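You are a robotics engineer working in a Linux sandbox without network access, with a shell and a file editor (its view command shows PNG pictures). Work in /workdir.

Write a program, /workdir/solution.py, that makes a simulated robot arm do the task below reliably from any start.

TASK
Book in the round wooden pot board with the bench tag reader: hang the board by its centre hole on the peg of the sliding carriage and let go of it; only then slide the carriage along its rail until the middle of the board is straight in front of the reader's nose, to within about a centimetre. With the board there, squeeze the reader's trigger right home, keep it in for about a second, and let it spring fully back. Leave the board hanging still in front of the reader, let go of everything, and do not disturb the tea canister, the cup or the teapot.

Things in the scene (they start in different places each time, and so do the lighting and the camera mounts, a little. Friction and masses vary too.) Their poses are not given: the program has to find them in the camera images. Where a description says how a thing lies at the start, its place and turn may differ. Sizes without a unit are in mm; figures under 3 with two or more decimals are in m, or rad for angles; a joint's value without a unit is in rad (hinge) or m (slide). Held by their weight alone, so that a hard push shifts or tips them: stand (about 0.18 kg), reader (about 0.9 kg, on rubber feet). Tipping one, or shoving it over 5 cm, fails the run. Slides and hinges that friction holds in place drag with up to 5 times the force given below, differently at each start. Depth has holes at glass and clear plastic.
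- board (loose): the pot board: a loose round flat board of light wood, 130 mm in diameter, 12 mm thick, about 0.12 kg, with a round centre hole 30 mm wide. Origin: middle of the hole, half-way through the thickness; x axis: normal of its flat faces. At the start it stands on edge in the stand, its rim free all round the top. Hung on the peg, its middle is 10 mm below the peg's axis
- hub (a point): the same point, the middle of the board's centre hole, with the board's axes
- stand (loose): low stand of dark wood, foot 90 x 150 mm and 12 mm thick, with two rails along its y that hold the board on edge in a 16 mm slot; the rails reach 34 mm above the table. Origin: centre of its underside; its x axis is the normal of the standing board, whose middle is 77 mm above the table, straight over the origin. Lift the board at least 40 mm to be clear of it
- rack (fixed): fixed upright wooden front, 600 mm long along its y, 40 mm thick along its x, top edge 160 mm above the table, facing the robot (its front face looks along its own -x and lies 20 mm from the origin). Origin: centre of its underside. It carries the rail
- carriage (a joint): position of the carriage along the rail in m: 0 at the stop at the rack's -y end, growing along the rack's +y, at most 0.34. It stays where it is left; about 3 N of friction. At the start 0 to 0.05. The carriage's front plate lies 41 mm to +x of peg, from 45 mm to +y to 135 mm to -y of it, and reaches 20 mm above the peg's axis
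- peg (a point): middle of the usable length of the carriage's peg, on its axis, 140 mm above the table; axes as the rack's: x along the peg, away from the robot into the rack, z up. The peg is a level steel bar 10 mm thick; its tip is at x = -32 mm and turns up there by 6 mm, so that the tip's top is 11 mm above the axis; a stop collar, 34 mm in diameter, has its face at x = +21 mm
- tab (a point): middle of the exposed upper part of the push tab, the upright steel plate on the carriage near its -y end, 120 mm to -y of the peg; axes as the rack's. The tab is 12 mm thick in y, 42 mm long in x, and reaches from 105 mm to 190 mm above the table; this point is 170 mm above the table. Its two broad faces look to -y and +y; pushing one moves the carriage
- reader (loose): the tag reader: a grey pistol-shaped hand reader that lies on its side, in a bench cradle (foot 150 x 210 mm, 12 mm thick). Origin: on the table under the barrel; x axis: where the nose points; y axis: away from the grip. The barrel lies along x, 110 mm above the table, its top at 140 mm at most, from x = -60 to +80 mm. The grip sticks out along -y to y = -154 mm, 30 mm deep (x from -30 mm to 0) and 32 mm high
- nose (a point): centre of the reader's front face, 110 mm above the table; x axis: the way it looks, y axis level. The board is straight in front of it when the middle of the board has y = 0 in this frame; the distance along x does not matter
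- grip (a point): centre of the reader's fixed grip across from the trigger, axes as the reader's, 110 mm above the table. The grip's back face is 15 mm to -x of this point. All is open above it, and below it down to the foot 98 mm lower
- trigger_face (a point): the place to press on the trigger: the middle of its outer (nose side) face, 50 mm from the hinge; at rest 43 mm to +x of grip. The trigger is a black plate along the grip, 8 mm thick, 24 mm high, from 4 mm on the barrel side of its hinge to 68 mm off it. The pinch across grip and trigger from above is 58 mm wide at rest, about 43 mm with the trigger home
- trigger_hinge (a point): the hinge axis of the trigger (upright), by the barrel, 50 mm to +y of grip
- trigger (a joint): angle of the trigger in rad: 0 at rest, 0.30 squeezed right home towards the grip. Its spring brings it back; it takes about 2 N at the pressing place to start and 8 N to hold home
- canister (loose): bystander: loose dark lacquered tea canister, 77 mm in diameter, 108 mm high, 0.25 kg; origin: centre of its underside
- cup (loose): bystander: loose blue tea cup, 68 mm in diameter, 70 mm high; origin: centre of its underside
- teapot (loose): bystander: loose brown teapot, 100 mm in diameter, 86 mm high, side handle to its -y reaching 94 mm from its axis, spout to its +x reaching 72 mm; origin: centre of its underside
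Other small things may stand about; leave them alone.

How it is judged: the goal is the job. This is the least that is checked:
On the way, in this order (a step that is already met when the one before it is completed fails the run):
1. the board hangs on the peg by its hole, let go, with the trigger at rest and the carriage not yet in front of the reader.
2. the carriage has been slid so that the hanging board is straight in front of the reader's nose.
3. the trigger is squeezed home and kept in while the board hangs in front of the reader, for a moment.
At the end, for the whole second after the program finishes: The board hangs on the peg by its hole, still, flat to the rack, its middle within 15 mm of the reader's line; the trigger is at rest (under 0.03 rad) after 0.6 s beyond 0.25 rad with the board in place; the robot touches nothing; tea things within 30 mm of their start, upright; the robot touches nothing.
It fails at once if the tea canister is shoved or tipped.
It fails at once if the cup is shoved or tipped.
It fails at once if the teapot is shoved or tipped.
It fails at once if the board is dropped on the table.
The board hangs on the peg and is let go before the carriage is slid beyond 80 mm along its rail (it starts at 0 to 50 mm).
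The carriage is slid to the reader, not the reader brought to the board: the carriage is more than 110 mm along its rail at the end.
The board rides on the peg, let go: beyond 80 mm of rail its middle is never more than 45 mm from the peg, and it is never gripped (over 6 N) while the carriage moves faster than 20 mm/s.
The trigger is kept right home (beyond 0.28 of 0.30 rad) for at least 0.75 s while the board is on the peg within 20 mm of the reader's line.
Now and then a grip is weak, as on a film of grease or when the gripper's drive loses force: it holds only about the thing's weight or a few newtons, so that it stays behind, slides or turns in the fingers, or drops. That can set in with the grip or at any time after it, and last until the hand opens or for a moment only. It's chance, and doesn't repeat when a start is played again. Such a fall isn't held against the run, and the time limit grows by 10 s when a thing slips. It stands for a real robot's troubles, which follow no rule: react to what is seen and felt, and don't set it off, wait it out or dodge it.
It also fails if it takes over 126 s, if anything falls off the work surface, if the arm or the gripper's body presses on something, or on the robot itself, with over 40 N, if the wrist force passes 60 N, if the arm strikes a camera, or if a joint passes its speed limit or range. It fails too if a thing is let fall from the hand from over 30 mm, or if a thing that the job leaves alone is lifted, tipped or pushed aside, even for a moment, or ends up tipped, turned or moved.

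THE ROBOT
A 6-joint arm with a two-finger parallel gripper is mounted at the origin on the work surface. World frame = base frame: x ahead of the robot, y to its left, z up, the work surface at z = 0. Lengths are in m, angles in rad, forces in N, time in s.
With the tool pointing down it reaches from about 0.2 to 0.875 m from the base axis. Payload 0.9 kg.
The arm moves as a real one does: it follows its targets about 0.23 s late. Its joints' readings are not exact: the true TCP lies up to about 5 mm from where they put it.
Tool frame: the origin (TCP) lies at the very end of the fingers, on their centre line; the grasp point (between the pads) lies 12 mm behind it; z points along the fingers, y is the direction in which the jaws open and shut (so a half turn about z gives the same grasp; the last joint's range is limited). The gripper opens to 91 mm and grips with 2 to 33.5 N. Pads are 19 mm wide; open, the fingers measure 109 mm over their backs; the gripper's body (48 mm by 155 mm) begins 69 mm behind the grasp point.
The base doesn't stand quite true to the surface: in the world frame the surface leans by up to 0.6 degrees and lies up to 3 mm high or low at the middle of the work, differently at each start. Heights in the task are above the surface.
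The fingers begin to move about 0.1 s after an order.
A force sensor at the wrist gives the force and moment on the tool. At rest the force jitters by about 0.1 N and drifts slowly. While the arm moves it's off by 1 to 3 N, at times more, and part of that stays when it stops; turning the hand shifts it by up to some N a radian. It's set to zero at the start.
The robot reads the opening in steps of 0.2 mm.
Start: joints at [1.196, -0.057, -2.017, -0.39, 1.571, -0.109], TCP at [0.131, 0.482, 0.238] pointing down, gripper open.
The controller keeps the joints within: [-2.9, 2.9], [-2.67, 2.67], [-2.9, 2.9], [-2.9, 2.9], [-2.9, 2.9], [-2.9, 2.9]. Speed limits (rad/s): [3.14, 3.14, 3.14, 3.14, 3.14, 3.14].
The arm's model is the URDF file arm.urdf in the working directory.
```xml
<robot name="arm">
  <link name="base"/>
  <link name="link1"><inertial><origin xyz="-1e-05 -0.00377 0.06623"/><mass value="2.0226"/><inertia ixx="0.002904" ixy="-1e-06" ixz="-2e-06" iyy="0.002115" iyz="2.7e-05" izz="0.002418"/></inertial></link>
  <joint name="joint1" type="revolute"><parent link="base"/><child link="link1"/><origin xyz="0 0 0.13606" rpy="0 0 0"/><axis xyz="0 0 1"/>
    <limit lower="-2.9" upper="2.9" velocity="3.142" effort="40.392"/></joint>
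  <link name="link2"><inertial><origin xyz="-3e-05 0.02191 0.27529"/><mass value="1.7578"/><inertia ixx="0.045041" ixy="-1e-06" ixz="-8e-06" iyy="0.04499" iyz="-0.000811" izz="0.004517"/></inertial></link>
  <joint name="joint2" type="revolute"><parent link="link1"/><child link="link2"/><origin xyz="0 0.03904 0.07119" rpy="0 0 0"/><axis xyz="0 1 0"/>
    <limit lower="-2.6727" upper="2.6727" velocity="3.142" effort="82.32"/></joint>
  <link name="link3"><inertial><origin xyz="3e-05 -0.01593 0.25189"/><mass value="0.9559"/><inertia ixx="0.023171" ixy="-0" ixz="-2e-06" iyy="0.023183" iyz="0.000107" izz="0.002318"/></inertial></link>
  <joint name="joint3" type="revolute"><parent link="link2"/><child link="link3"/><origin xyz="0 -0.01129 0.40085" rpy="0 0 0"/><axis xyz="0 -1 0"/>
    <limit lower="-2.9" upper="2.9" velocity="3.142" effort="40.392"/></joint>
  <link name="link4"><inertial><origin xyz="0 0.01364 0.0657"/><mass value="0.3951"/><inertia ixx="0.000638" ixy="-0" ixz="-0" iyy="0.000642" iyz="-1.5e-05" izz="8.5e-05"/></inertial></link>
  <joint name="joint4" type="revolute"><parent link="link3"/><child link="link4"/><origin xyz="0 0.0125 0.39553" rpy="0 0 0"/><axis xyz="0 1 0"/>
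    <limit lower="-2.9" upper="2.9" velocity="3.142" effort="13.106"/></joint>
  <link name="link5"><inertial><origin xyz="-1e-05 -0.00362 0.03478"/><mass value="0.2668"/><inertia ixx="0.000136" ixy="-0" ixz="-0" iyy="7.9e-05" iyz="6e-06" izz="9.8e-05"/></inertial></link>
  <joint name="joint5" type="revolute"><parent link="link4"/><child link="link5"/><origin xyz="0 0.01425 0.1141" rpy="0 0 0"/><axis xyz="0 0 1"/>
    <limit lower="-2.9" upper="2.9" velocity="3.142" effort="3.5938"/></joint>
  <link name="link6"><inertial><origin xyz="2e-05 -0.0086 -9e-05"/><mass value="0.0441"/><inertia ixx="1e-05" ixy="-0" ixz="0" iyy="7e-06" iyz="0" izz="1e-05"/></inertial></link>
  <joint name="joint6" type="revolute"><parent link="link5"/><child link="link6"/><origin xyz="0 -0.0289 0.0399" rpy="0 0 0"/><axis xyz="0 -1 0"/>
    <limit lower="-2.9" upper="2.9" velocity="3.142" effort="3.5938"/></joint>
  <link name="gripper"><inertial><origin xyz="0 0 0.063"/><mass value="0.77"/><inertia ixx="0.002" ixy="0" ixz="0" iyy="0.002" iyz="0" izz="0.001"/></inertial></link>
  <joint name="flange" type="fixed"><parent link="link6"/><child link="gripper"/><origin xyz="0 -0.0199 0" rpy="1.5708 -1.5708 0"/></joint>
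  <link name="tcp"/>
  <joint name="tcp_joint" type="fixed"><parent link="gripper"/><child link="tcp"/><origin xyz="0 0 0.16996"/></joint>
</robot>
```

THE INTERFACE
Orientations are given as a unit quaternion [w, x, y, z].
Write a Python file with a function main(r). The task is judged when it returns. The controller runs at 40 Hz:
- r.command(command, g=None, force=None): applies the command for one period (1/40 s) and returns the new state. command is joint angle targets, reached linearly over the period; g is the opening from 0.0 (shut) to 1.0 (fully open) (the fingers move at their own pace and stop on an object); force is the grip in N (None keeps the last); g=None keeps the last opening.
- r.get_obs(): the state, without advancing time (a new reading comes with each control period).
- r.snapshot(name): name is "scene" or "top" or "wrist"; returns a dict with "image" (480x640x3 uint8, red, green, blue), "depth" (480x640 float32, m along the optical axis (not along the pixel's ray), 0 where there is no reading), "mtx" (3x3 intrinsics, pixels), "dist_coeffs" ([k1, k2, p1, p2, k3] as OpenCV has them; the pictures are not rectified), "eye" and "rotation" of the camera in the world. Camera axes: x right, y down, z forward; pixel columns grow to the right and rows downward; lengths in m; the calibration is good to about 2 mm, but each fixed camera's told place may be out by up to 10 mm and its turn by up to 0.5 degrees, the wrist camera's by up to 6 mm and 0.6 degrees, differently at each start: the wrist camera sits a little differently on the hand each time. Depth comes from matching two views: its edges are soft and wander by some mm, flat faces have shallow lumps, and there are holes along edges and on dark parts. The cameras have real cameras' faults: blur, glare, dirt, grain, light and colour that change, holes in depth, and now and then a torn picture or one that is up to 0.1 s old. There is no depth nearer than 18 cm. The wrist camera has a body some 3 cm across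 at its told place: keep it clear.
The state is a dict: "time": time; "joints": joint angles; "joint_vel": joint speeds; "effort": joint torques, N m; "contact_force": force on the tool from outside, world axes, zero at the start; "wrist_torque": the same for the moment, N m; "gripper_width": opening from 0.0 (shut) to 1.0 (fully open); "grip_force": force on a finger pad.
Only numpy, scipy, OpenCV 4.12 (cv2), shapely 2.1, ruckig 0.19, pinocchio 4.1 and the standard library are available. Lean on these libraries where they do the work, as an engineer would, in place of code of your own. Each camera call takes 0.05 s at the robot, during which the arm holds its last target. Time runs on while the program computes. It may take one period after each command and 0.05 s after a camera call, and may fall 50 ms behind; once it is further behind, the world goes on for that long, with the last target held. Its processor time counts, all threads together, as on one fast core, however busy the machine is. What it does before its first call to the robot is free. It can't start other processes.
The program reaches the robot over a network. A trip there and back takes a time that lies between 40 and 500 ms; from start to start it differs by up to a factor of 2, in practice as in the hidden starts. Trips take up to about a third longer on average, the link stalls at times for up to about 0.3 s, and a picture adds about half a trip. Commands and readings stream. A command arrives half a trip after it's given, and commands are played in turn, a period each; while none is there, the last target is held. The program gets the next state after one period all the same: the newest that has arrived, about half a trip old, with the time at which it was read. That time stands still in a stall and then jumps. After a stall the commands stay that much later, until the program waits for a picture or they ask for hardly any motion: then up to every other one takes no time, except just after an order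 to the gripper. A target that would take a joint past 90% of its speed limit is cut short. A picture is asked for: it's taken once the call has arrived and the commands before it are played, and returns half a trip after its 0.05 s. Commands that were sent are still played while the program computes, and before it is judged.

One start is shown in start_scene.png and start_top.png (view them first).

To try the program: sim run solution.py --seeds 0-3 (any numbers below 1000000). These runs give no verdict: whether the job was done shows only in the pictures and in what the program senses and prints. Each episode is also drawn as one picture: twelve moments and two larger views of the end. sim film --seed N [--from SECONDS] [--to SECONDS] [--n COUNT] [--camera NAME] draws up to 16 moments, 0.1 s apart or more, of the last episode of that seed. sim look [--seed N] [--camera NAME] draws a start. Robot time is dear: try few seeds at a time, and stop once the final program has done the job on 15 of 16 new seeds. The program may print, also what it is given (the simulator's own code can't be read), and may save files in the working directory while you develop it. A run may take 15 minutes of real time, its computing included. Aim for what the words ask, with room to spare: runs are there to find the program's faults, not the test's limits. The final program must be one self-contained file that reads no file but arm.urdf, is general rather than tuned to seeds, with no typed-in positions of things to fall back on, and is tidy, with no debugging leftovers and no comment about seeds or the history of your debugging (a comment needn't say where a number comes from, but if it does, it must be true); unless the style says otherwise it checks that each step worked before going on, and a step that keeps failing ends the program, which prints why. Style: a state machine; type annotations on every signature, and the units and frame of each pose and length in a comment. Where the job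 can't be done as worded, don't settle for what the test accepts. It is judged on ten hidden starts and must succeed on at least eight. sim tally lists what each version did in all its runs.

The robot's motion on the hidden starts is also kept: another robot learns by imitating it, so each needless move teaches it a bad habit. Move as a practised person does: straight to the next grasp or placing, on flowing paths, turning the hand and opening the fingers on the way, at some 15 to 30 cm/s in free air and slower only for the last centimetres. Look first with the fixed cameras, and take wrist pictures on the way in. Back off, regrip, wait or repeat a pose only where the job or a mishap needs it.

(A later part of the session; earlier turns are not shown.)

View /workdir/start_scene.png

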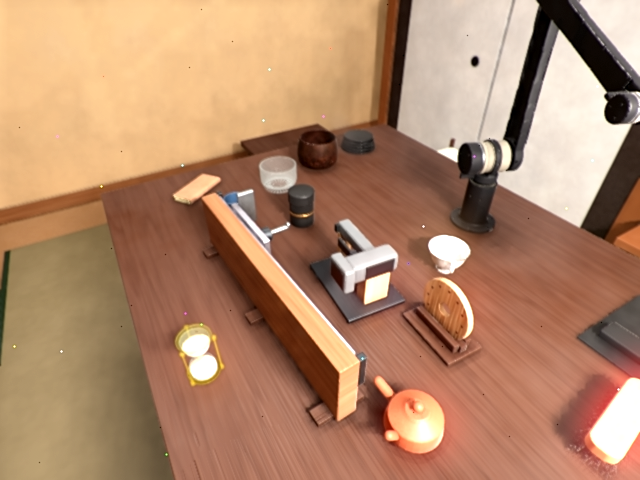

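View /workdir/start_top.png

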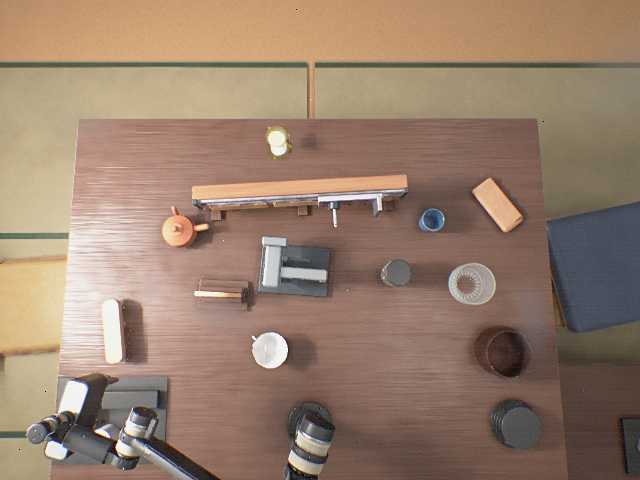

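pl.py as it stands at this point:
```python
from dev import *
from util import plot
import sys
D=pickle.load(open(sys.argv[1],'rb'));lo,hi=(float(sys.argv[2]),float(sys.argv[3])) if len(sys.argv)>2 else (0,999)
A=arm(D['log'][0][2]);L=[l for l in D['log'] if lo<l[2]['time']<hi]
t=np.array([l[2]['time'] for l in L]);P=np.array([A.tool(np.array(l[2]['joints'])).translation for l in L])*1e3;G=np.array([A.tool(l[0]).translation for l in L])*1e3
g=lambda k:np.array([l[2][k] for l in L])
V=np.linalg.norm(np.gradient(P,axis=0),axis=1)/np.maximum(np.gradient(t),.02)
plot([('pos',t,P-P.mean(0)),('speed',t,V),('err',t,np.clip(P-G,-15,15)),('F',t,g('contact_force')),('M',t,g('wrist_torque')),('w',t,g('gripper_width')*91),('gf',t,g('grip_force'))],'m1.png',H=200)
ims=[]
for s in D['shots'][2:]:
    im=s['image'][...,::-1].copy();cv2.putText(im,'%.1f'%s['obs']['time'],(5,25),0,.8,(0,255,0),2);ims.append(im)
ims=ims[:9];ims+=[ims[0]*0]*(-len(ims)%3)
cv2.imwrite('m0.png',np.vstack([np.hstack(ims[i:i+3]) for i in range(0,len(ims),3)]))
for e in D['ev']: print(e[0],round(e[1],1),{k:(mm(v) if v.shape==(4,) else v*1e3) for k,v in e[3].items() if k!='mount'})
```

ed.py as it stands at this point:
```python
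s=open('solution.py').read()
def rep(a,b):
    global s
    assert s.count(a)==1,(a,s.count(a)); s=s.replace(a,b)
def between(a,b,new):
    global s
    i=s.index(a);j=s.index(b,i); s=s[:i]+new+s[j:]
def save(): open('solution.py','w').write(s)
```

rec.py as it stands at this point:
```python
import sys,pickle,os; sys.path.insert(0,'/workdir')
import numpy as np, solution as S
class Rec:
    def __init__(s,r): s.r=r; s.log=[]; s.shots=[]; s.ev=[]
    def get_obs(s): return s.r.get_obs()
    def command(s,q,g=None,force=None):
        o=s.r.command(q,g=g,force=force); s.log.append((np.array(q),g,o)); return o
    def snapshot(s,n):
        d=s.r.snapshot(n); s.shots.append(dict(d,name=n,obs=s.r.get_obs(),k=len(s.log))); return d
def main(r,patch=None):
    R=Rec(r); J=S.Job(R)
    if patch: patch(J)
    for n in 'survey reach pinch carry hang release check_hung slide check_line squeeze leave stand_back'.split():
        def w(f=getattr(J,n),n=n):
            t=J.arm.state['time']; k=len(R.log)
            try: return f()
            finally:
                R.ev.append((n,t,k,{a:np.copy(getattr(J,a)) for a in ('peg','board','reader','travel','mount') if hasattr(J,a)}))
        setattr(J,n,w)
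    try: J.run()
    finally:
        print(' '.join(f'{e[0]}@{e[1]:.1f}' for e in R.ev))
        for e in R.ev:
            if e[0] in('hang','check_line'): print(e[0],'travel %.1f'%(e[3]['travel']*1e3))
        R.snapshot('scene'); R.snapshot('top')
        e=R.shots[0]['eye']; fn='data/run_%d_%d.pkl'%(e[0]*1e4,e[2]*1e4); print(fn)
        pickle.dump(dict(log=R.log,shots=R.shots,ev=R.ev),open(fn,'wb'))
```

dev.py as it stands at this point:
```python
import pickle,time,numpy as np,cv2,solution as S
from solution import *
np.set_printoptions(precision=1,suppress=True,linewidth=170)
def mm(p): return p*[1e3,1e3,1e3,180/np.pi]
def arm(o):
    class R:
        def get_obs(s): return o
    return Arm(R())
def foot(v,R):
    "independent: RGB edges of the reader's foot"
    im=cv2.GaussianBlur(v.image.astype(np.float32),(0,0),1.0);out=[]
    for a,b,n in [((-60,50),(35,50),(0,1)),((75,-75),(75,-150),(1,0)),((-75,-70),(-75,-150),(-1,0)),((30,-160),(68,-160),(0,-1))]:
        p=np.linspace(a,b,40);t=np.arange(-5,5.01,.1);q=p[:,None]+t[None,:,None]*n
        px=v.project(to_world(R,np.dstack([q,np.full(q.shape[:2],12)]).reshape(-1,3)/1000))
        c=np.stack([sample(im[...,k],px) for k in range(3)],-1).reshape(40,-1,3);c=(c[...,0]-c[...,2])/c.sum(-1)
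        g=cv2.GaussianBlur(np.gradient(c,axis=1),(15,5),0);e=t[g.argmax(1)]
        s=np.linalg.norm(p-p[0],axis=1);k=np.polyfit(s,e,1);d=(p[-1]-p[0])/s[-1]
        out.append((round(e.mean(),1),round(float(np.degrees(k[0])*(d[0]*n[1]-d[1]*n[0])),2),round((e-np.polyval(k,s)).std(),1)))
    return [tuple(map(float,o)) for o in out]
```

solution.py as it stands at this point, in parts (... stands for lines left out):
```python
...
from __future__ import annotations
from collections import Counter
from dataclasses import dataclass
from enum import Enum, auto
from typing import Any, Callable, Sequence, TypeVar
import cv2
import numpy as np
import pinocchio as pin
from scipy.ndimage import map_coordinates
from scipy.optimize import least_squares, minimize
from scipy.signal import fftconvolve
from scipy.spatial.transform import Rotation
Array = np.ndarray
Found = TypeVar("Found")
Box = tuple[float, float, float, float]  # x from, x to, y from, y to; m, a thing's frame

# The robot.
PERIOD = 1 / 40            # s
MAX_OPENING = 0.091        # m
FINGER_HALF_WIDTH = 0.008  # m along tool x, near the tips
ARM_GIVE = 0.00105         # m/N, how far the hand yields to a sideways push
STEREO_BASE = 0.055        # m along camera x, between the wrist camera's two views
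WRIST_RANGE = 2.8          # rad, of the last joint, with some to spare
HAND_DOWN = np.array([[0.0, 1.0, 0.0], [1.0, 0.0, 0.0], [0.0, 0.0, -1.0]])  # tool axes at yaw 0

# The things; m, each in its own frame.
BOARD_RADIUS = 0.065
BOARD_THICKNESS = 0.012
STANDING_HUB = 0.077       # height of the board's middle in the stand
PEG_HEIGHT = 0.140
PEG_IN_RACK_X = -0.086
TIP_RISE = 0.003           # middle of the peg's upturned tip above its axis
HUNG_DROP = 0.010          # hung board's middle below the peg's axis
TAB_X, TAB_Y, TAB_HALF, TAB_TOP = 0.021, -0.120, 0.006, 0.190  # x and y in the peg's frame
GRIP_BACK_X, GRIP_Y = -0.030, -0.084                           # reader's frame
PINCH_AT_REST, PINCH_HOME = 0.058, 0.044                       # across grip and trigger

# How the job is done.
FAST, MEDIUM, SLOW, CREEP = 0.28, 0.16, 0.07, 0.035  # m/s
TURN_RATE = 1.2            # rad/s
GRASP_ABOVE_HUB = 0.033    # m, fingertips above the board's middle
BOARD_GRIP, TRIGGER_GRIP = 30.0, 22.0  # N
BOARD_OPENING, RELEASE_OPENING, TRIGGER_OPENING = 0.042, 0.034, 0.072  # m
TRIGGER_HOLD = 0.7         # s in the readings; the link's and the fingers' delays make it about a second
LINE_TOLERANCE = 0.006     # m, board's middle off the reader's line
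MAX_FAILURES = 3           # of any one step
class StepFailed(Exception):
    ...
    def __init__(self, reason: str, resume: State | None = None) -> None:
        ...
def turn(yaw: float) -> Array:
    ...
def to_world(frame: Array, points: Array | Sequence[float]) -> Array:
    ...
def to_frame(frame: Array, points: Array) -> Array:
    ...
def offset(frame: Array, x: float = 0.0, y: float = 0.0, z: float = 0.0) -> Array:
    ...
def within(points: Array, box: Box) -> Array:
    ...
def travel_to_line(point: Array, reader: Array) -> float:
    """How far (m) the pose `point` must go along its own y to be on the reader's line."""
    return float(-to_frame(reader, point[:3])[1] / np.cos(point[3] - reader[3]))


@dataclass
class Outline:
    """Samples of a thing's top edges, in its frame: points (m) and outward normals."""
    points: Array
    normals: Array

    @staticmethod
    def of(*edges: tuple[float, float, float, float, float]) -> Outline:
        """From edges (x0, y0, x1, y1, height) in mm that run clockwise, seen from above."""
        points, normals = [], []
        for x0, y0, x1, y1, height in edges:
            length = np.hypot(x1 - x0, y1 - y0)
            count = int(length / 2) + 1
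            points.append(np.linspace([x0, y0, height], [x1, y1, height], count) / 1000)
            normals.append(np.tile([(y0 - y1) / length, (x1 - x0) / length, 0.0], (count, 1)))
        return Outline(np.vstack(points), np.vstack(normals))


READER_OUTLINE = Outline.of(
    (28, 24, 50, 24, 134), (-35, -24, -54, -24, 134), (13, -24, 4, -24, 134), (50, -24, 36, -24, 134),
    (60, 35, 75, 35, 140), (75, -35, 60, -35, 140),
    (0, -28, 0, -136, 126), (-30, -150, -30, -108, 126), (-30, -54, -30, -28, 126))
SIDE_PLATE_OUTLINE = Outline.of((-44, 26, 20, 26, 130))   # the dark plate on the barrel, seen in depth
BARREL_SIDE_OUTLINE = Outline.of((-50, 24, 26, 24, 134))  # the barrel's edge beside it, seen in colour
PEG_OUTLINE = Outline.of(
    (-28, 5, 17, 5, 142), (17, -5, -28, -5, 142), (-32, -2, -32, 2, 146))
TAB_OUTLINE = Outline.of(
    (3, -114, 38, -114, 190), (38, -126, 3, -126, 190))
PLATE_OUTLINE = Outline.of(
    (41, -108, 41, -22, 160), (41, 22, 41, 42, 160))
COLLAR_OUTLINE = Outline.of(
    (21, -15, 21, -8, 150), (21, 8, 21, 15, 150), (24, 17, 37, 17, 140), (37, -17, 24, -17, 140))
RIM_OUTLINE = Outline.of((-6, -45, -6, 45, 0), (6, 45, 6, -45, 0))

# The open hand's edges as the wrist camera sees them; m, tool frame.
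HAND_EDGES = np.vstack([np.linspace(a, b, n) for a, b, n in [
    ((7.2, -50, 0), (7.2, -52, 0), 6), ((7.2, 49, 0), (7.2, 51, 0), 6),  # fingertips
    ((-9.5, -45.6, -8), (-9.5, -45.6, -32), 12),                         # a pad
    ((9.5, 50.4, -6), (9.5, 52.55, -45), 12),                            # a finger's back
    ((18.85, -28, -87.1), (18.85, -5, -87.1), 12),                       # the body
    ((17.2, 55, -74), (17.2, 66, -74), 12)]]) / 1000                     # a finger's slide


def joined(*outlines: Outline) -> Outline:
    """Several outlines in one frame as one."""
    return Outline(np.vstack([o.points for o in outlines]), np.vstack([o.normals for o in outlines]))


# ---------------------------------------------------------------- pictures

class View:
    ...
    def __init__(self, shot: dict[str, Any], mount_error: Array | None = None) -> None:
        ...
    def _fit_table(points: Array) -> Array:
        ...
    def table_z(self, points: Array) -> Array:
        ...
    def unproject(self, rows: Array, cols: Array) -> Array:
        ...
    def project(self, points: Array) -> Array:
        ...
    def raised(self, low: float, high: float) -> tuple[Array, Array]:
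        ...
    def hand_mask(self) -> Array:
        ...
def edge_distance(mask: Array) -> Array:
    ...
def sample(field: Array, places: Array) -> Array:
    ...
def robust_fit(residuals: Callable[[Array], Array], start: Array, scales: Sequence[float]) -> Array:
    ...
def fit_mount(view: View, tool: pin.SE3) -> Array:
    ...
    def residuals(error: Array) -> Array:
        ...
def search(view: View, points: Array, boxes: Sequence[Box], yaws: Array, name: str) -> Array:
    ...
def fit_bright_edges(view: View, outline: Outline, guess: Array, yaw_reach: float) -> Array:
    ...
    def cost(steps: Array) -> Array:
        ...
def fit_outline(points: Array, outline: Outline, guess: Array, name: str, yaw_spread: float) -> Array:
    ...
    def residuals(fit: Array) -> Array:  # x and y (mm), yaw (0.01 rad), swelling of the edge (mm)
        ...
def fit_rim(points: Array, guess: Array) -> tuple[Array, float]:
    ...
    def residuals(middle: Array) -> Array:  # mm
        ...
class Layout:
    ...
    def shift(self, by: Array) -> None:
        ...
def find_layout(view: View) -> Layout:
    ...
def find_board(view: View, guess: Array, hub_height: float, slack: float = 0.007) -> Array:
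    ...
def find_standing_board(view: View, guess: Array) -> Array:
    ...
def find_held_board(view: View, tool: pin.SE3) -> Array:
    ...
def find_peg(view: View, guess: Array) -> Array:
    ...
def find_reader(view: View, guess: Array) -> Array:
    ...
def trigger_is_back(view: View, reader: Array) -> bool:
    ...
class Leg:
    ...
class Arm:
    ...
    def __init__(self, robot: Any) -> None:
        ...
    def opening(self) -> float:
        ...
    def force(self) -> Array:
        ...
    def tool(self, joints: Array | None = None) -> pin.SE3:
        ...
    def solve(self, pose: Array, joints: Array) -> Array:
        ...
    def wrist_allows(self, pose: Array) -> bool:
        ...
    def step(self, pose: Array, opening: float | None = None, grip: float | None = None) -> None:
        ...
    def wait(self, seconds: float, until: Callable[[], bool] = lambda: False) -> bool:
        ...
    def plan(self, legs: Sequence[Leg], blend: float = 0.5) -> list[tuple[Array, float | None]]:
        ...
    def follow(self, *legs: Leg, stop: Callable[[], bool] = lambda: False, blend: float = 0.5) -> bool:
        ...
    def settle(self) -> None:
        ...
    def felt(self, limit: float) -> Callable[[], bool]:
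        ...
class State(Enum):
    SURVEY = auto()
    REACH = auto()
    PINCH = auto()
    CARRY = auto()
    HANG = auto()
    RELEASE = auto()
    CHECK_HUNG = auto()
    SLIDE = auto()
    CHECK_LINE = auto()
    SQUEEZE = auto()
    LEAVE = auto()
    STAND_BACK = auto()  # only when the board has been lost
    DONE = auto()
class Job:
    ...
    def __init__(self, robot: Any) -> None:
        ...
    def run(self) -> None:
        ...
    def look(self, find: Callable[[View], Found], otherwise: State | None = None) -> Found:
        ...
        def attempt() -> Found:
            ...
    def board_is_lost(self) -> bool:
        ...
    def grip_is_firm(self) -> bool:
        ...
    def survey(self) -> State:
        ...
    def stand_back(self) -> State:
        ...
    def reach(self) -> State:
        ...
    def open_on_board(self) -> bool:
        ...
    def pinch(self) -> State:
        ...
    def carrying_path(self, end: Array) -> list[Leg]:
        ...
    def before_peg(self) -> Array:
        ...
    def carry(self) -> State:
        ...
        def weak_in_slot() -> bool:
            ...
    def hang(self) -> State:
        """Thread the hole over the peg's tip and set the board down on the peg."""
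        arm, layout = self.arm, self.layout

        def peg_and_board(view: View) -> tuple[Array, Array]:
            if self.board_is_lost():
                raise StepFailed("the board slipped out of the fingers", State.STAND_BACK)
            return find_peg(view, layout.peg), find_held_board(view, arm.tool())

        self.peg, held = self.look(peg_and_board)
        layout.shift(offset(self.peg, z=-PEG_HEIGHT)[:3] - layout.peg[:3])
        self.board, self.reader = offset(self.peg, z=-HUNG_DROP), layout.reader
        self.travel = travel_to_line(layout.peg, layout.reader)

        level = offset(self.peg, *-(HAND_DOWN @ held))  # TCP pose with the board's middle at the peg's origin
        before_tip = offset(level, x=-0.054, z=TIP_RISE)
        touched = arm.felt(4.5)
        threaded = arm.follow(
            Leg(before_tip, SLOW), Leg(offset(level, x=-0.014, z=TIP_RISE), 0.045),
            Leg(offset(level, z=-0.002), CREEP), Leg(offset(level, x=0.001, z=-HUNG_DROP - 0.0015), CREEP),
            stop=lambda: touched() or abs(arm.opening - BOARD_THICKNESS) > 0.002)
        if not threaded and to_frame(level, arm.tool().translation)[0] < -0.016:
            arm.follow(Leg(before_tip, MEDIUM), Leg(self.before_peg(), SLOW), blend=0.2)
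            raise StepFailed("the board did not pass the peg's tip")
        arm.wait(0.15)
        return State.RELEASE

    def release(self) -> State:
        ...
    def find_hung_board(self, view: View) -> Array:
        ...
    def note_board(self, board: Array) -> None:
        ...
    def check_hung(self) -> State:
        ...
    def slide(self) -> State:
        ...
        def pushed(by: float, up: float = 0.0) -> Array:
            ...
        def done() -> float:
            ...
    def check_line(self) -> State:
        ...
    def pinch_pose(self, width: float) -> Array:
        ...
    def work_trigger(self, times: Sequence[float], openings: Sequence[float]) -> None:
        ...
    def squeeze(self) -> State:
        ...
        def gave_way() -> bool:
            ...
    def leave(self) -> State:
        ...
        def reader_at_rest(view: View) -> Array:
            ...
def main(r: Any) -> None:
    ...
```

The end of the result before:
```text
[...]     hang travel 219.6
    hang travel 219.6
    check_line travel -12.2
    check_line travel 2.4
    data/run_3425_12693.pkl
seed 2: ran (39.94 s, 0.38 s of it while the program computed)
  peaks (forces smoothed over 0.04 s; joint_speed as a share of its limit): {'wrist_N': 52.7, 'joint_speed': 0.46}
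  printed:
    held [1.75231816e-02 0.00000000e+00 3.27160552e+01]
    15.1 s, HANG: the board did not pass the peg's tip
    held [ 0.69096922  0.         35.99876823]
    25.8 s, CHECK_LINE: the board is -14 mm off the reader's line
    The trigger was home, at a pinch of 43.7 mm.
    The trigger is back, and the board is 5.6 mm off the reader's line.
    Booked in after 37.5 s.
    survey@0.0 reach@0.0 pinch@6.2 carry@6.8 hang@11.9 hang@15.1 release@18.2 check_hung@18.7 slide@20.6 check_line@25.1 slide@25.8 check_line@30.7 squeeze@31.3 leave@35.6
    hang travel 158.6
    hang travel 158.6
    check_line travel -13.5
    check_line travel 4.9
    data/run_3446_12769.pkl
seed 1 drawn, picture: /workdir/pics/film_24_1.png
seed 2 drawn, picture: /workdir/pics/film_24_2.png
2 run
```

```bash
cd /workdir; python3 pl.py data/run_3446_12769.pkl 11 32 >/dev/null
```

View /workdir/m1.png

View /workdir/pics/film_24_1.png

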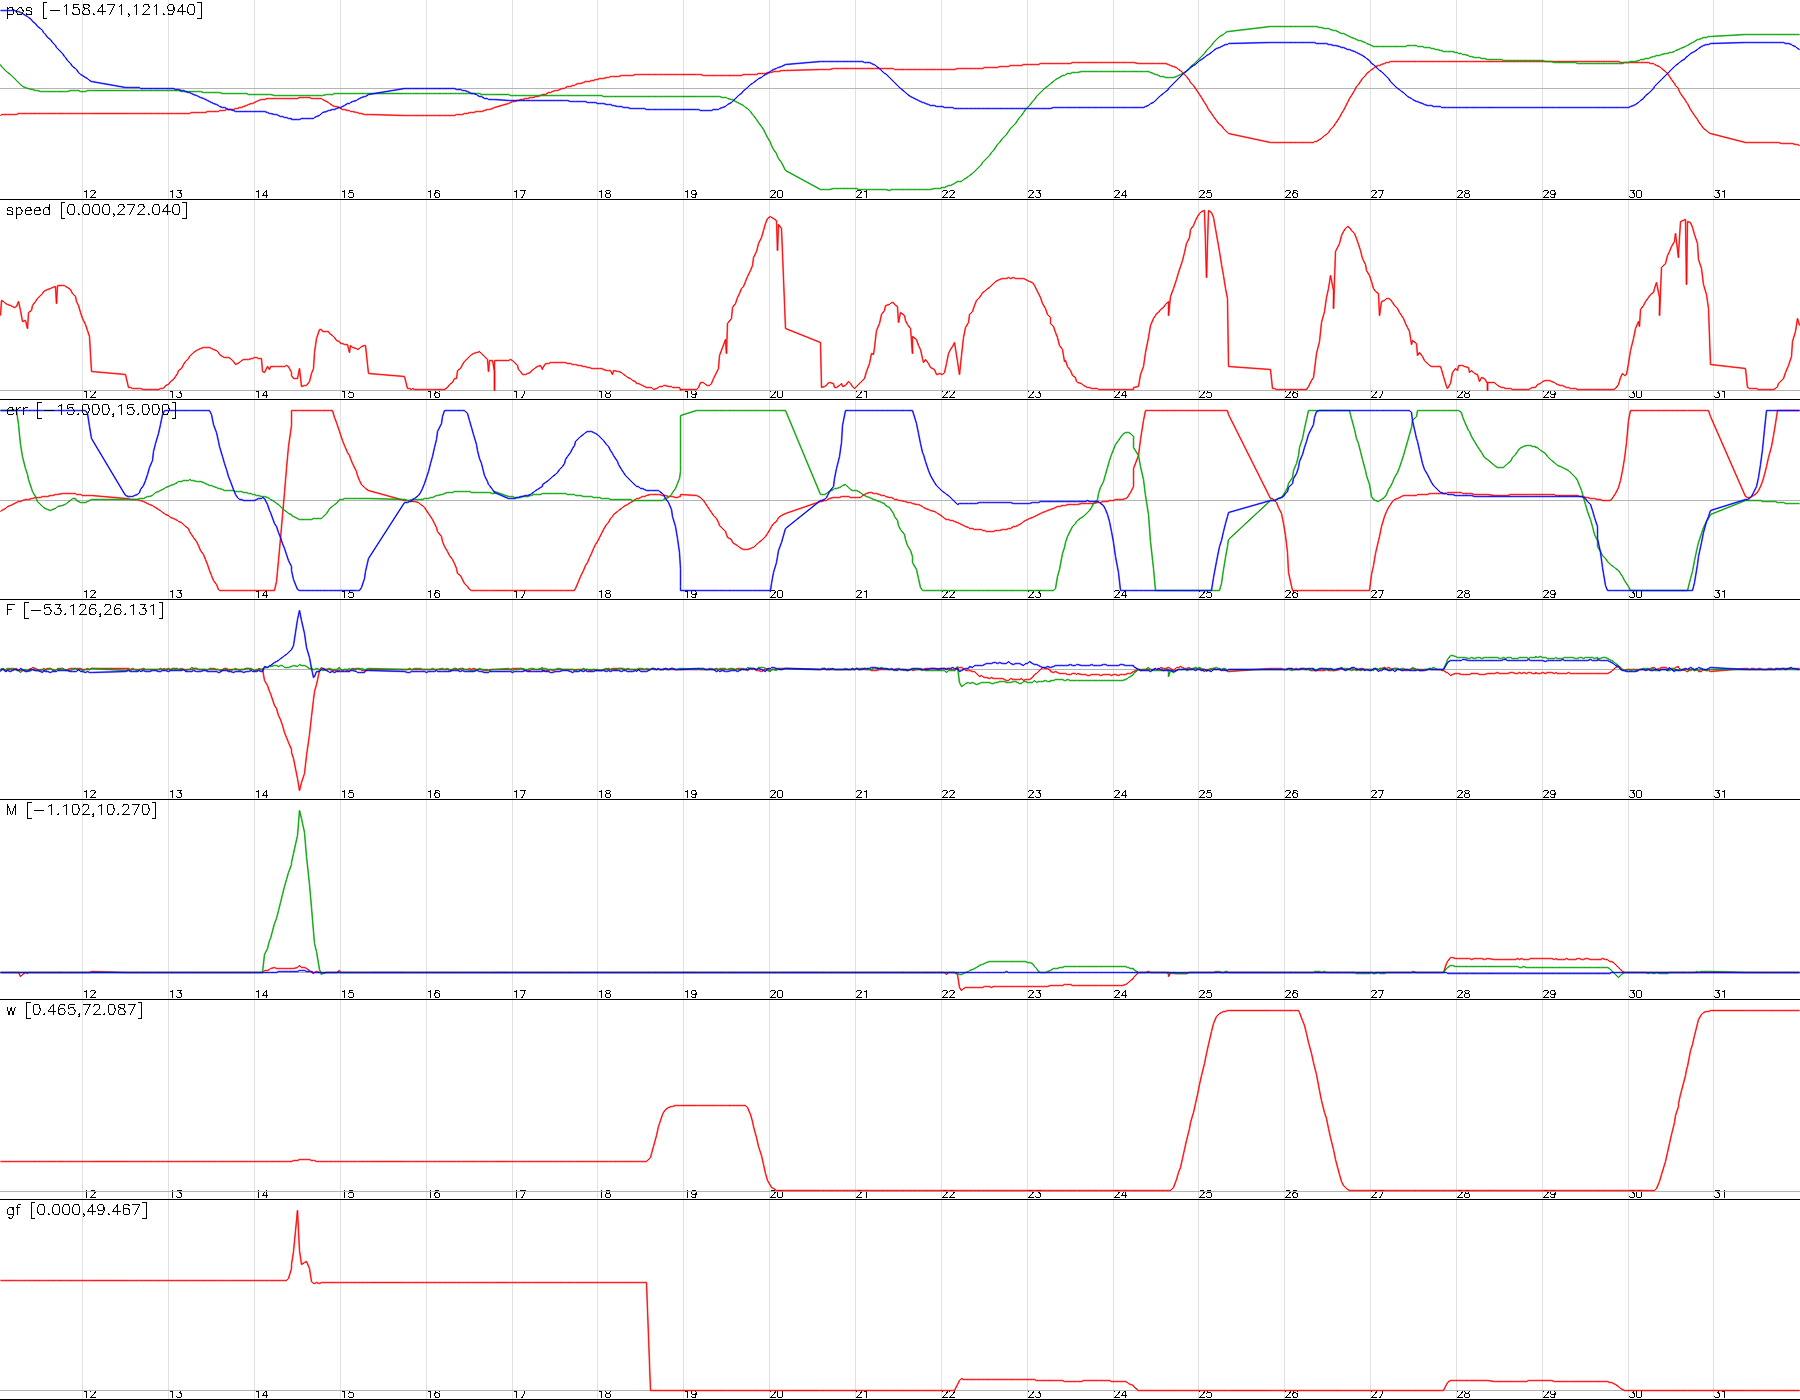

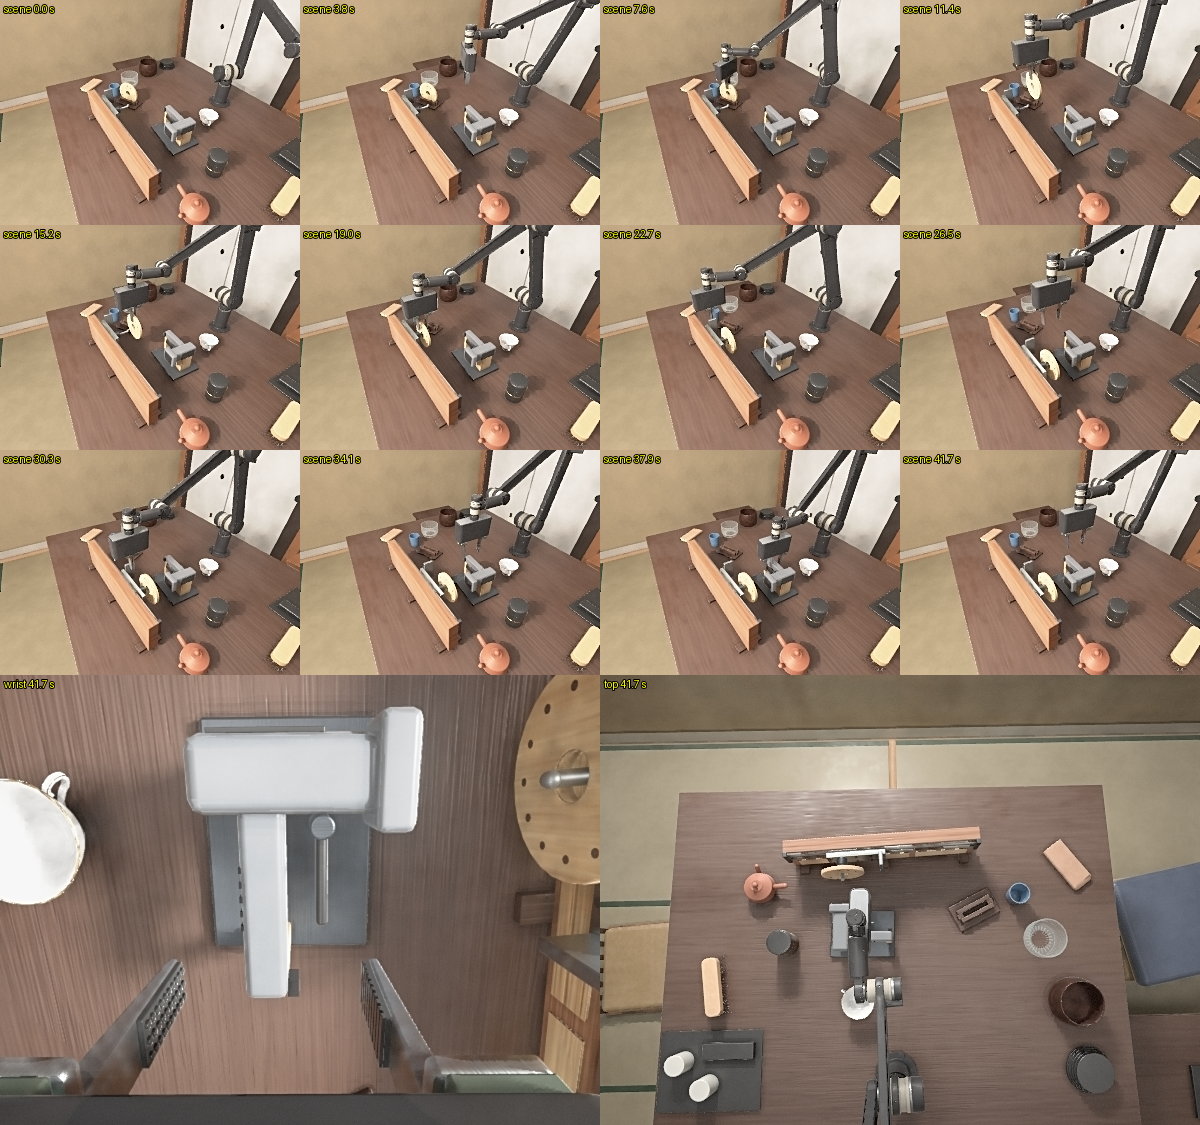

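```bash
cd /workdir; python3 - <<'E'
from ed import *
rep("before_tip = offset(level, x=-0.054, z=TIP_RISE)","before_tip = offset(level, x=-0.053, z=TIP_RISE)")
rep("""            Leg(before_tip, SLOW), Leg(offset(level, x=-0.014, z=TIP_RISE), 0.045),
            Leg(offset(level, z=-0.002), CREEP),""","""            Leg(before_tip, SLOW), Leg(offset(level, x=-0.044, z=TIP_RISE), CREEP),
            Leg(offset(level, x=-0.022, z=TIP_RISE), PROBE), Leg(offset(level, x=-0.012, z=TIP_RISE), SLOW),
            Leg(offset(level, z=-0.002), SLOW),""")
rep("FAST, MEDIUM, SLOW, CREEP = 0.28, 0.16, 0.07, 0.035  # m/s","FAST, MEDIUM, SLOW, CREEP = 0.28, 0.16, 0.07, 0.035  # m/s\nPROBE = 0.024              # m/s at the peg's tip, so that a miss is felt before it presses hard")
rep("arm.follow(Leg(before_tip, MEDIUM), Leg(self.before_peg(), SLOW), blend=0.2)","arm.follow(Leg(offset(before_tip, x=-0.004), MEDIUM), Leg(self.before_peg(), SLOW), blend=0.15)")
rep("FINGER_HALF_WIDTH = 0.008  # m along tool x, near the tips","FINGER_HALF_WIDTH = 0.0095  # m, along tool x")
between("    ((7.2, -50","\n\ndef joined",'''    ((8.4, -50, 0), (8.4, -52, 0), 6), ((8.4, 49, 0), (8.4, 51, 0), 6),  # fingertips
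    ((-8.3, -45.6, -8), (-8.3, -45.6, -32), 12),                         # a pad
    ((10.7, 50.4, -6), (10.7, 52.55, -45), 12),                          # a finger's back
    ((20.05, -28, -87.1), (20.05, -5, -87.1), 12),                       # the body
    ((18.4, 55, -74), (18.4, 66, -74), 12)]]) / 1000                     # a finger's slide
''')
save()
E
cat > inj2.py <<'E'
# fault injection: empty carry, weak in slot, shallow grip, wrong hole estimate, short slide, weak squeeze
import sys; sys.path.insert(0,'/workdir')
import rec, numpy as np, solution as S
def patch(J):
    n={'p':0,'h':0,'s':0,'g':0,'q':0}
    pinch=J.pinch; firm=J.grip_is_firm; carry=J.carry
    def p():
        n['p']+=1
        if n['p']==1:
            J.arm.follow(S.Leg(S.offset(J.arm.target,z=.07),.15)); J.arm.follow(S.Leg(S.offset(J.arm.target,x=-.08,z=.03),.15,opening=0.)); J.arm.wait(.5)
            raise S.StepFailed('injected loss',S.State.STAND_BACK)
        if n['p']==2:
            J.arm.follow(S.Leg(S.offset(J.arm.target,z=.02),.1))
        return pinch()
    def c():
        n['g']+=1; t=J.arm.state['time']
        J.grip_is_firm=(lambda: J.arm.state['time']<t+.3) if n['g']==1 else firm
        try: return carry()
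        finally: J.grip_is_firm=firm
    J.pinch=p; J.carry=c
    f=S.find_held_board
    def fh(v,t):
        h=f(v,t); print('held',np.round(h*1e3,1)); n['h']+=1
        return h+[0,0,-.014] if n['h']==1 else h
    S.find_held_board=fh
    sl=J.slide
    def slide():
        n['s']+=1
        if n['s']==1: J.travel-=.009
        return sl()
    J.slide=slide
    step=J.arm.step; sq=J.squeeze
    def squeeze():
        n['q']+=1
        if n['q']==1: J.arm.step=lambda p,o=None,g=None: step(p,o,None if g is None else 5.)
        try: return sq()
        finally: J.arm.step=step
    J.squeeze=squeeze
def main(r): rec.main(r,patch)
E
sim run inj2.py --seeds 8-9
```

```text
seed 8: ran (58.63 s, 0.46 s of it while the program computed)
  peaks (forces smoothed over 0.04 s; joint_speed as a share of its limit): {'wrist_N': 49.79, 'joint_speed': 0.37}
  printed:
    7.3 s, PINCH: injected loss
    15.7 s, CARRY: the grip went weak in the stand
    17.5 s, CARRY: the board slipped out of the fingers
    held [-1.2  0.  33.9]
    28.1 s, HANG: the board did not pass the peg's tip
    held [-1.2  0.  42.7]
    39.8 s, CHECK_LINE: the board is 10 mm off the reader's line
    51.3 s, SQUEEZE: the trigger did not stay home
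    The trigger was home, at a pinch of 43.7 mm.
    The trigger is back, and the board is 0.8 mm off the reader's line.
    Booked in after 56.2 s.
    survey@0.0 reach@0.0 pinch@4.8 stand_back@7.3 survey@9.0 reach@9.0 pinch@13.2 carry@14.6 pinch@15.7 carry@16.4 reach@17.5 pinch@20.4 carry@21.0 hang@24.2 hang@28.1 release@31.4 check_hung@32.0 slide@34.0 check_line@39.1 slide@39.8 check_line@46.0 squeeze@46.7 squeeze@51.3 leave@54.1
    hang travel 212.5
    hang travel 212.5
    check_line travel 10.2
    check_line travel -1.8
    data/run_3703_12674.pkl
seed 9: ran (49.75 s, 0.47 s of it while the program computed)
  peaks (forces smoothed over 0.04 s; joint_speed as a share of its limit): {'wrist_N': 11.97, 'joint_speed': 0.31}
  printed:
    7.1 s, PINCH: injected loss
    15.3 s, CARRY: the grip went weak in the stand
    held [ 0.1  0.  53.4]
    21.7 s, HANG: the board did not pass the peg's tip
    held [ 5.1  0.  63. ]
    32.4 s, CHECK_LINE: the board is 11 mm off the reader's line
    42.8 s, SQUEEZE: the trigger did not stay home
    The trigger was home, at a pinch of 44.2 mm.
    The trigger is back, and the board is 1.4 mm off the reader's line.
    Booked in after 47.4 s.
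    survey@0.0 reach@0.0 pinch@4.6 stand_back@7.1 survey@8.8 reach@8.8 pinch@13.1 carry@14.3 pinch@15.3 carry@15.9 hang@18.8 hang@21.7 release@24.9 check_hung@25.4 slide@27.3 check_line@31.8 slide@32.4 check_line@37.5 squeeze@38.2 squeeze@42.8 leave@45.5
    hang travel 155.3
    hang travel 155.3
    check_line travel 10.6
    check_line travel 0.6
    data/run_3555_12750.pkl
seed 8 drawn, picture: /workdir/pics/film_26_8.png
seed 9 drawn, picture: /workdir/pics/film_26_9.png
2 run
```

```bash
cd /workdir; python3 - <<'E'
from dev import *
D=pickle.load(open('data/run_3703_12674.pkl','rb'));A=arm(D['log'][0][2]);P=[e for e in D['ev'] if e[0]=='hang'][0][3]['peg']
for q,g,o in D['log'][::2]:
  if 15.5<o['time']<17.7: print('%.2f'%o['time'],A.tool(np.array(o['joints'])).translation*1e3,o['contact_force'],round(o['grip_force'],1),round(o['gripper_width']*91,1))
for q,g,o in D['log'][::2]:
  if 26.0<o['time']<28.1: print('%.2f'%o['time'],to_frame(P,A.tool(q).translation)*1e3,to_frame(P,A.tool(np.array(o['joints'])).translation)*1e3,o['contact_force'],round(o['grip_force'],1),round(o['gripper_width']*91,1))
E
```

```text
15.53 [306.7 311.8 137.7] [ 0.5  0.3 -1.3] 30.0 11.6
15.57 [307.  312.  137.6] [ 0.5  0.  -1.3] 30.0 11.6
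15.63 [307.4 312.3 137.5] [0.7 0.2 0.3] 0.0 14.9
15.68 [307.5 312.4 137.3] [ 0.6  0.2 -0.1] 0.0 19.8
15.73 [307.4 312.3 136.7] [ 0.2 -0.1 -0.3] 0.0 27.7
15.78 [307.2 312.1 136.2] [ 0.6 -0.1 -0.3] 0.0 31.4
15.82 [307.  312.  135.7] [ 0.4 -0.2  0.1] 0.0 33.0
15.87 [306.9 311.9 135.4] [ 0.5 -0.2  0.1] 0.0 33.7
15.93 [306.7 311.8 135. ] [0.5 0.  0.1] 0.0 34.0
15.97 [306.6 311.7 134.9] [ 0.4  0.  -0.1] 0.0 34.0
16.03 [306.6 311.6 134.7] [ 0.7 -0.  -0. ] 0.0 34.0
16.08 [306.5 311.6 134.6] [ 0.6 -0.2 -0.2] 0.0 34.0
16.12 [306.5 311.6 134.5] [0.7 0.1 0.1] 0.0 34.0
16.18 [306.4 311.5 134.4] [ 0.6 -0.1  0.2] 0.0 33.5
16.23 [306.4 311.5 134.4] [ 0.6 -0.1  0.2] 0.0 29.1
16.27 [306.4 311.5 134.4] [ 0.4 -0.2 -0.1] 0.0 22.6
16.32 [306.4 311.5 134.3] [ 0.5 -0.2  0.2] 0.0 15.6
16.38 [306.4 311.5 134.3] [ 0.5 -0.2  0.2] 30.0 11.6
16.42 [306.4 311.5 134.3] [ 0.6 -0.1  0.2] 30.0 11.6
16.46 [306.4 311.5 134.3] [0.3 0.1 0.2] 30.0 11.6
16.53 [306.4 311.5 134.3] [ 0.4 -0.2  0.4] 30.0 11.6
16.57 [306.4 311.5 134.3] [ 0.4 -0.1  0.4] 30.0 11.6
16.62 [306.4 311.5 134.3] [ 0.3 -0.   0.3] 30.0 11.6
16.68 [306.4 311.5 134.3] [ 0.3 -0.4  0.3] 30.0 11.6
16.72 [306.4 311.5 134.3] [ 0.2 -0.1  0.2] 30.0 11.6
16.78 [306.4 311.5 134.3] [0.3 0.  0.4] 30.0 11.6
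16.83 [306.4 311.5 134.3] [ 0.3 -0.3  0.2] 30.0 11.6
16.88 [306.4 311.5 134.3] [ 0.5 -0.1  0.2] 30.0 11.6
16.93 [306.4 311.5 134.3] [ 0.4 -0.3  0.3] 30.0 11.6
16.98 [306.3 311.4 134.3] [0.5 0.2 1. ] 30.0 11.6
17.02 [306.  311.2 134.3] [0.8 0.4 0.2] 30.0 11.6
17.07 [305.4 310.8 134.6] [ 0.6  0.4 -0.8] 30.0 11.6
17.12 [304.9 310.4 135.4] [ 0.6  0.5 -1.6] 30.0 11.6
17.18 [304.8 310.4 137.6] [ 0.6  0.4 -1.3] 30.0 11.6
17.22 [305.1 310.5 140.3] [ 0.6  0.1 -1. ] 30.0 11.6
17.28 [305.5 310.8 145.9] [ 0.7 -0.  -1.4] 16.2 11.9
17.32 [305.7 311.  149.2] [ 0.6 -0.1 -1.6] 12.7 11.9
17.38 [305.9 311.1 155.8] [ 0.6  0.4 -1.3] 11.9 11.9
17.43 [306.2 311.  162.1] [ 0.9 -0.1 -0.6] 11.8 11.6
17.48 [306.9 310.7 168.7] [ 0.4 -0.7 -0.5] 0.0 4.7
17.53 [308.1 309.4 176.5] [-0.1  0.1 -0.3] 0.0 1.4
17.58 [309.6 307.1 183.3] [-0.6  0.3  0. ] 0.0 0.5
17.60 [310.3 306.  185.6] [-0.5  0.1 -0.3] 0.0 0.5
17.60 [310.3 306.  185.6] [-0.5  0.1 -0.3] 0.0 0.5
17.60 [310.3 306.  185.6] [-0.5  0.1 -0.3] 0.0 0.5
26.01 [-42.    1.2  22.9] [-55.9  -0.8  37.6] [ 0.6 -0.1 -0.8] 29.9 11.9
26.06 [-40.8   1.2  22.9] [-55.2  -0.3  34.6] [ 0.5  0.  -0.7] 29.9 11.9
26.06 [-39.5   1.2  22.9] [-55.2  -0.3  34.6] [ 0.5  0.  -0.7] 29.9 11.9
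26.06 [-38.4   1.2  22.9] [-55.2  -0.3  34.6] [ 0.5  0.  -0.7] 29.9 11.9
26.24 [-37.2   1.2  22.9] [-51.9   1.5  26.1] [ 0.1 -0.  -1.3] 29.9 11.9
26.26 [-36.    1.2  22.9] [-51.8   1.6  25.4] [-0.1 -0.3 -1.6] 29.9 11.9
26.32 [-34.8   1.2  22.9] [-50.6   1.8  23.3] [ 0.1  0.3 -1.5] 29.9 11.9
26.39 [-33.6   1.2  22.9] [-48.8   1.8  22.7] [ 0.6 -0.  -1.1] 29.9 11.9
26.43 [-32.4   1.2  22.9] [-47.8   1.7  22.6] [ 0.4  0.1 -1.3] 29.9 11.9
26.48 [-31.2   1.2  22.9] [-46.8   1.6  22.7] [ 0.2  0.1 -1.1] 29.9 11.9
26.52 [-30.    1.2  22.9] [-46.2   1.5  22.7] [ 0.3  0.1 -1. ] 29.9 11.9
26.57 [-28.8   1.2  22.9] [-45.    1.4  22.8] [-0.2  0.3 -1.2] 29.9 11.9
26.64 [-27.6   1.2  22.9] [-43.4   1.3  22.9] [ 0.3  0.2 -1.1] 29.9 11.9
26.68 [-26.4   1.2  22.9] [-42.5   1.2  23. ] [ 0.2  0.2 -1.1] 29.9 11.9
26.73 [-25.2   1.2  22.9] [-41.3   1.1  23.1] [ 0.3  0.1 -0.8] 29.9 11.9
26.79 [-23.7   1.2  22.9] [-39.8   1.1  23. ] [-0.   0.2 -1.2] 29.9 11.9
26.82 [-21.9   1.2  22.9] [-39.    1.1  23. ] [ 0.4  0.1 -1.3] 29.9 11.9
26.89 [-19.8   1.2  22.8] [-37.5   1.1  23. ] [ 0.2  0.1 -1.1] 29.9 11.9
26.94 [-17.2   1.2  22.6] [-36.3   1.1  23. ] [ 0.1 -0.2 -1.2] 29.9 11.9
26.99 [-14.2   1.2  22.2] [-35.6   1.   22.7] [-2.6  0.4 -0.5] 29.9 11.9
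27.02 [-11.1   1.2  21.6] [-35.4   0.5  22.3] [-0.6  0.3 -1.8] 29.9 11.9
27.06 [-8.   1.2 20.7] [-34.9  -0.2  22.1] [-3.1 -0.6 -1.4] 29.9 11.9
27.12 [-6.8  1.2 20.1] [-34.6  -0.4  20.9] [-7.7 -0.7  0.1] 30.0 11.9
27.18 [-9.6  1.2 20.3] [-34.7  -0.4  19.2] [-9.7 -0.6 -0.7] 30.0 11.9
27.23 [-16.3   1.2  20.6] [-34.8  -0.4  17.9] [-12.   -0.3  -0.8] 30.0 11.9
27.27 [-24.    1.2  21.1] [-34.8  -0.4  17. ] [-13.6  -0.1  -0.3] 30.0 11.9
27.34 [-31.8   1.2  21.5] [-34.6  -0.4  15.5] [-19.    0.5   1.7] 30.1 11.9
27.39 [-39.5   1.2  21.9] [-34.4  -0.4  14.7] [-24.    0.9   4.6] 30.3 11.9
27.41 [-47.3   1.2  22.4] [-34.3  -0.4  14.5] [-25.9   0.9   5.8] 30.3 11.9
27.49 [-54.    1.1  23.2] [-33.7  -0.6  13.3] [-34.4   1.9   9.7] 30.7 12.3
27.54 [-57.2   1.1  25.6] [-32.8  -0.8  12.6] [-39.1   2.   12.7] 30.8 13.0
27.58 [-57.9   0.9  29. ] [-31.4  -0.9  12.3] [-42.5   2.1  15.2] 31.2 14.2
27.62 [-58.4   0.8  32.5] [-29.4  -1.1  12.4] [-44.    2.7  17.8] 31.8 16.3
27.69 [-58.9   0.7  36.1] [-25.9  -1.2  13.1] [-44.3   3.4  19.5] 33.6 19.8
27.73 [-59.4   0.6  39.6] [-25.2  -1.2  13.1] [-46.6   3.1  20.2] 35.1 20.5
27.78 [-59.9   0.5  43.1] [-25.4  -1.2  12.9] [-42.    1.9  15.4] 33.4 20.5
27.82 [-60.4   0.4  46.6] [-25.8  -1.2  13.2] [-29.8   0.8   8.5] 29.5 20.0
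27.88 [-60.9   0.2  50.1] [-25.8  -1.1  15.5] [-11.7  -1.1   1.8] 24.6 19.5
27.94 [-61.4   0.1  53.6] [-27.6  -1.   19.5] [-6.6 -0.9  3.4] 25.4 16.7
27.98 [-61.8   0.   56.6] [-31.7  -0.9  20.6] [-7.  -1.1  1.7] 27.4 13.7
28.04 [-62.   -0.   57.9] [-37.4   0.5  21.6] [ 0.  -0.1 -1.3] 29.9 11.9
28.08 [-62.  -0.  58.] [-41.2   1.9  22.9] [ 0.2 -0.5 -1.3] 29.9 11.9
```

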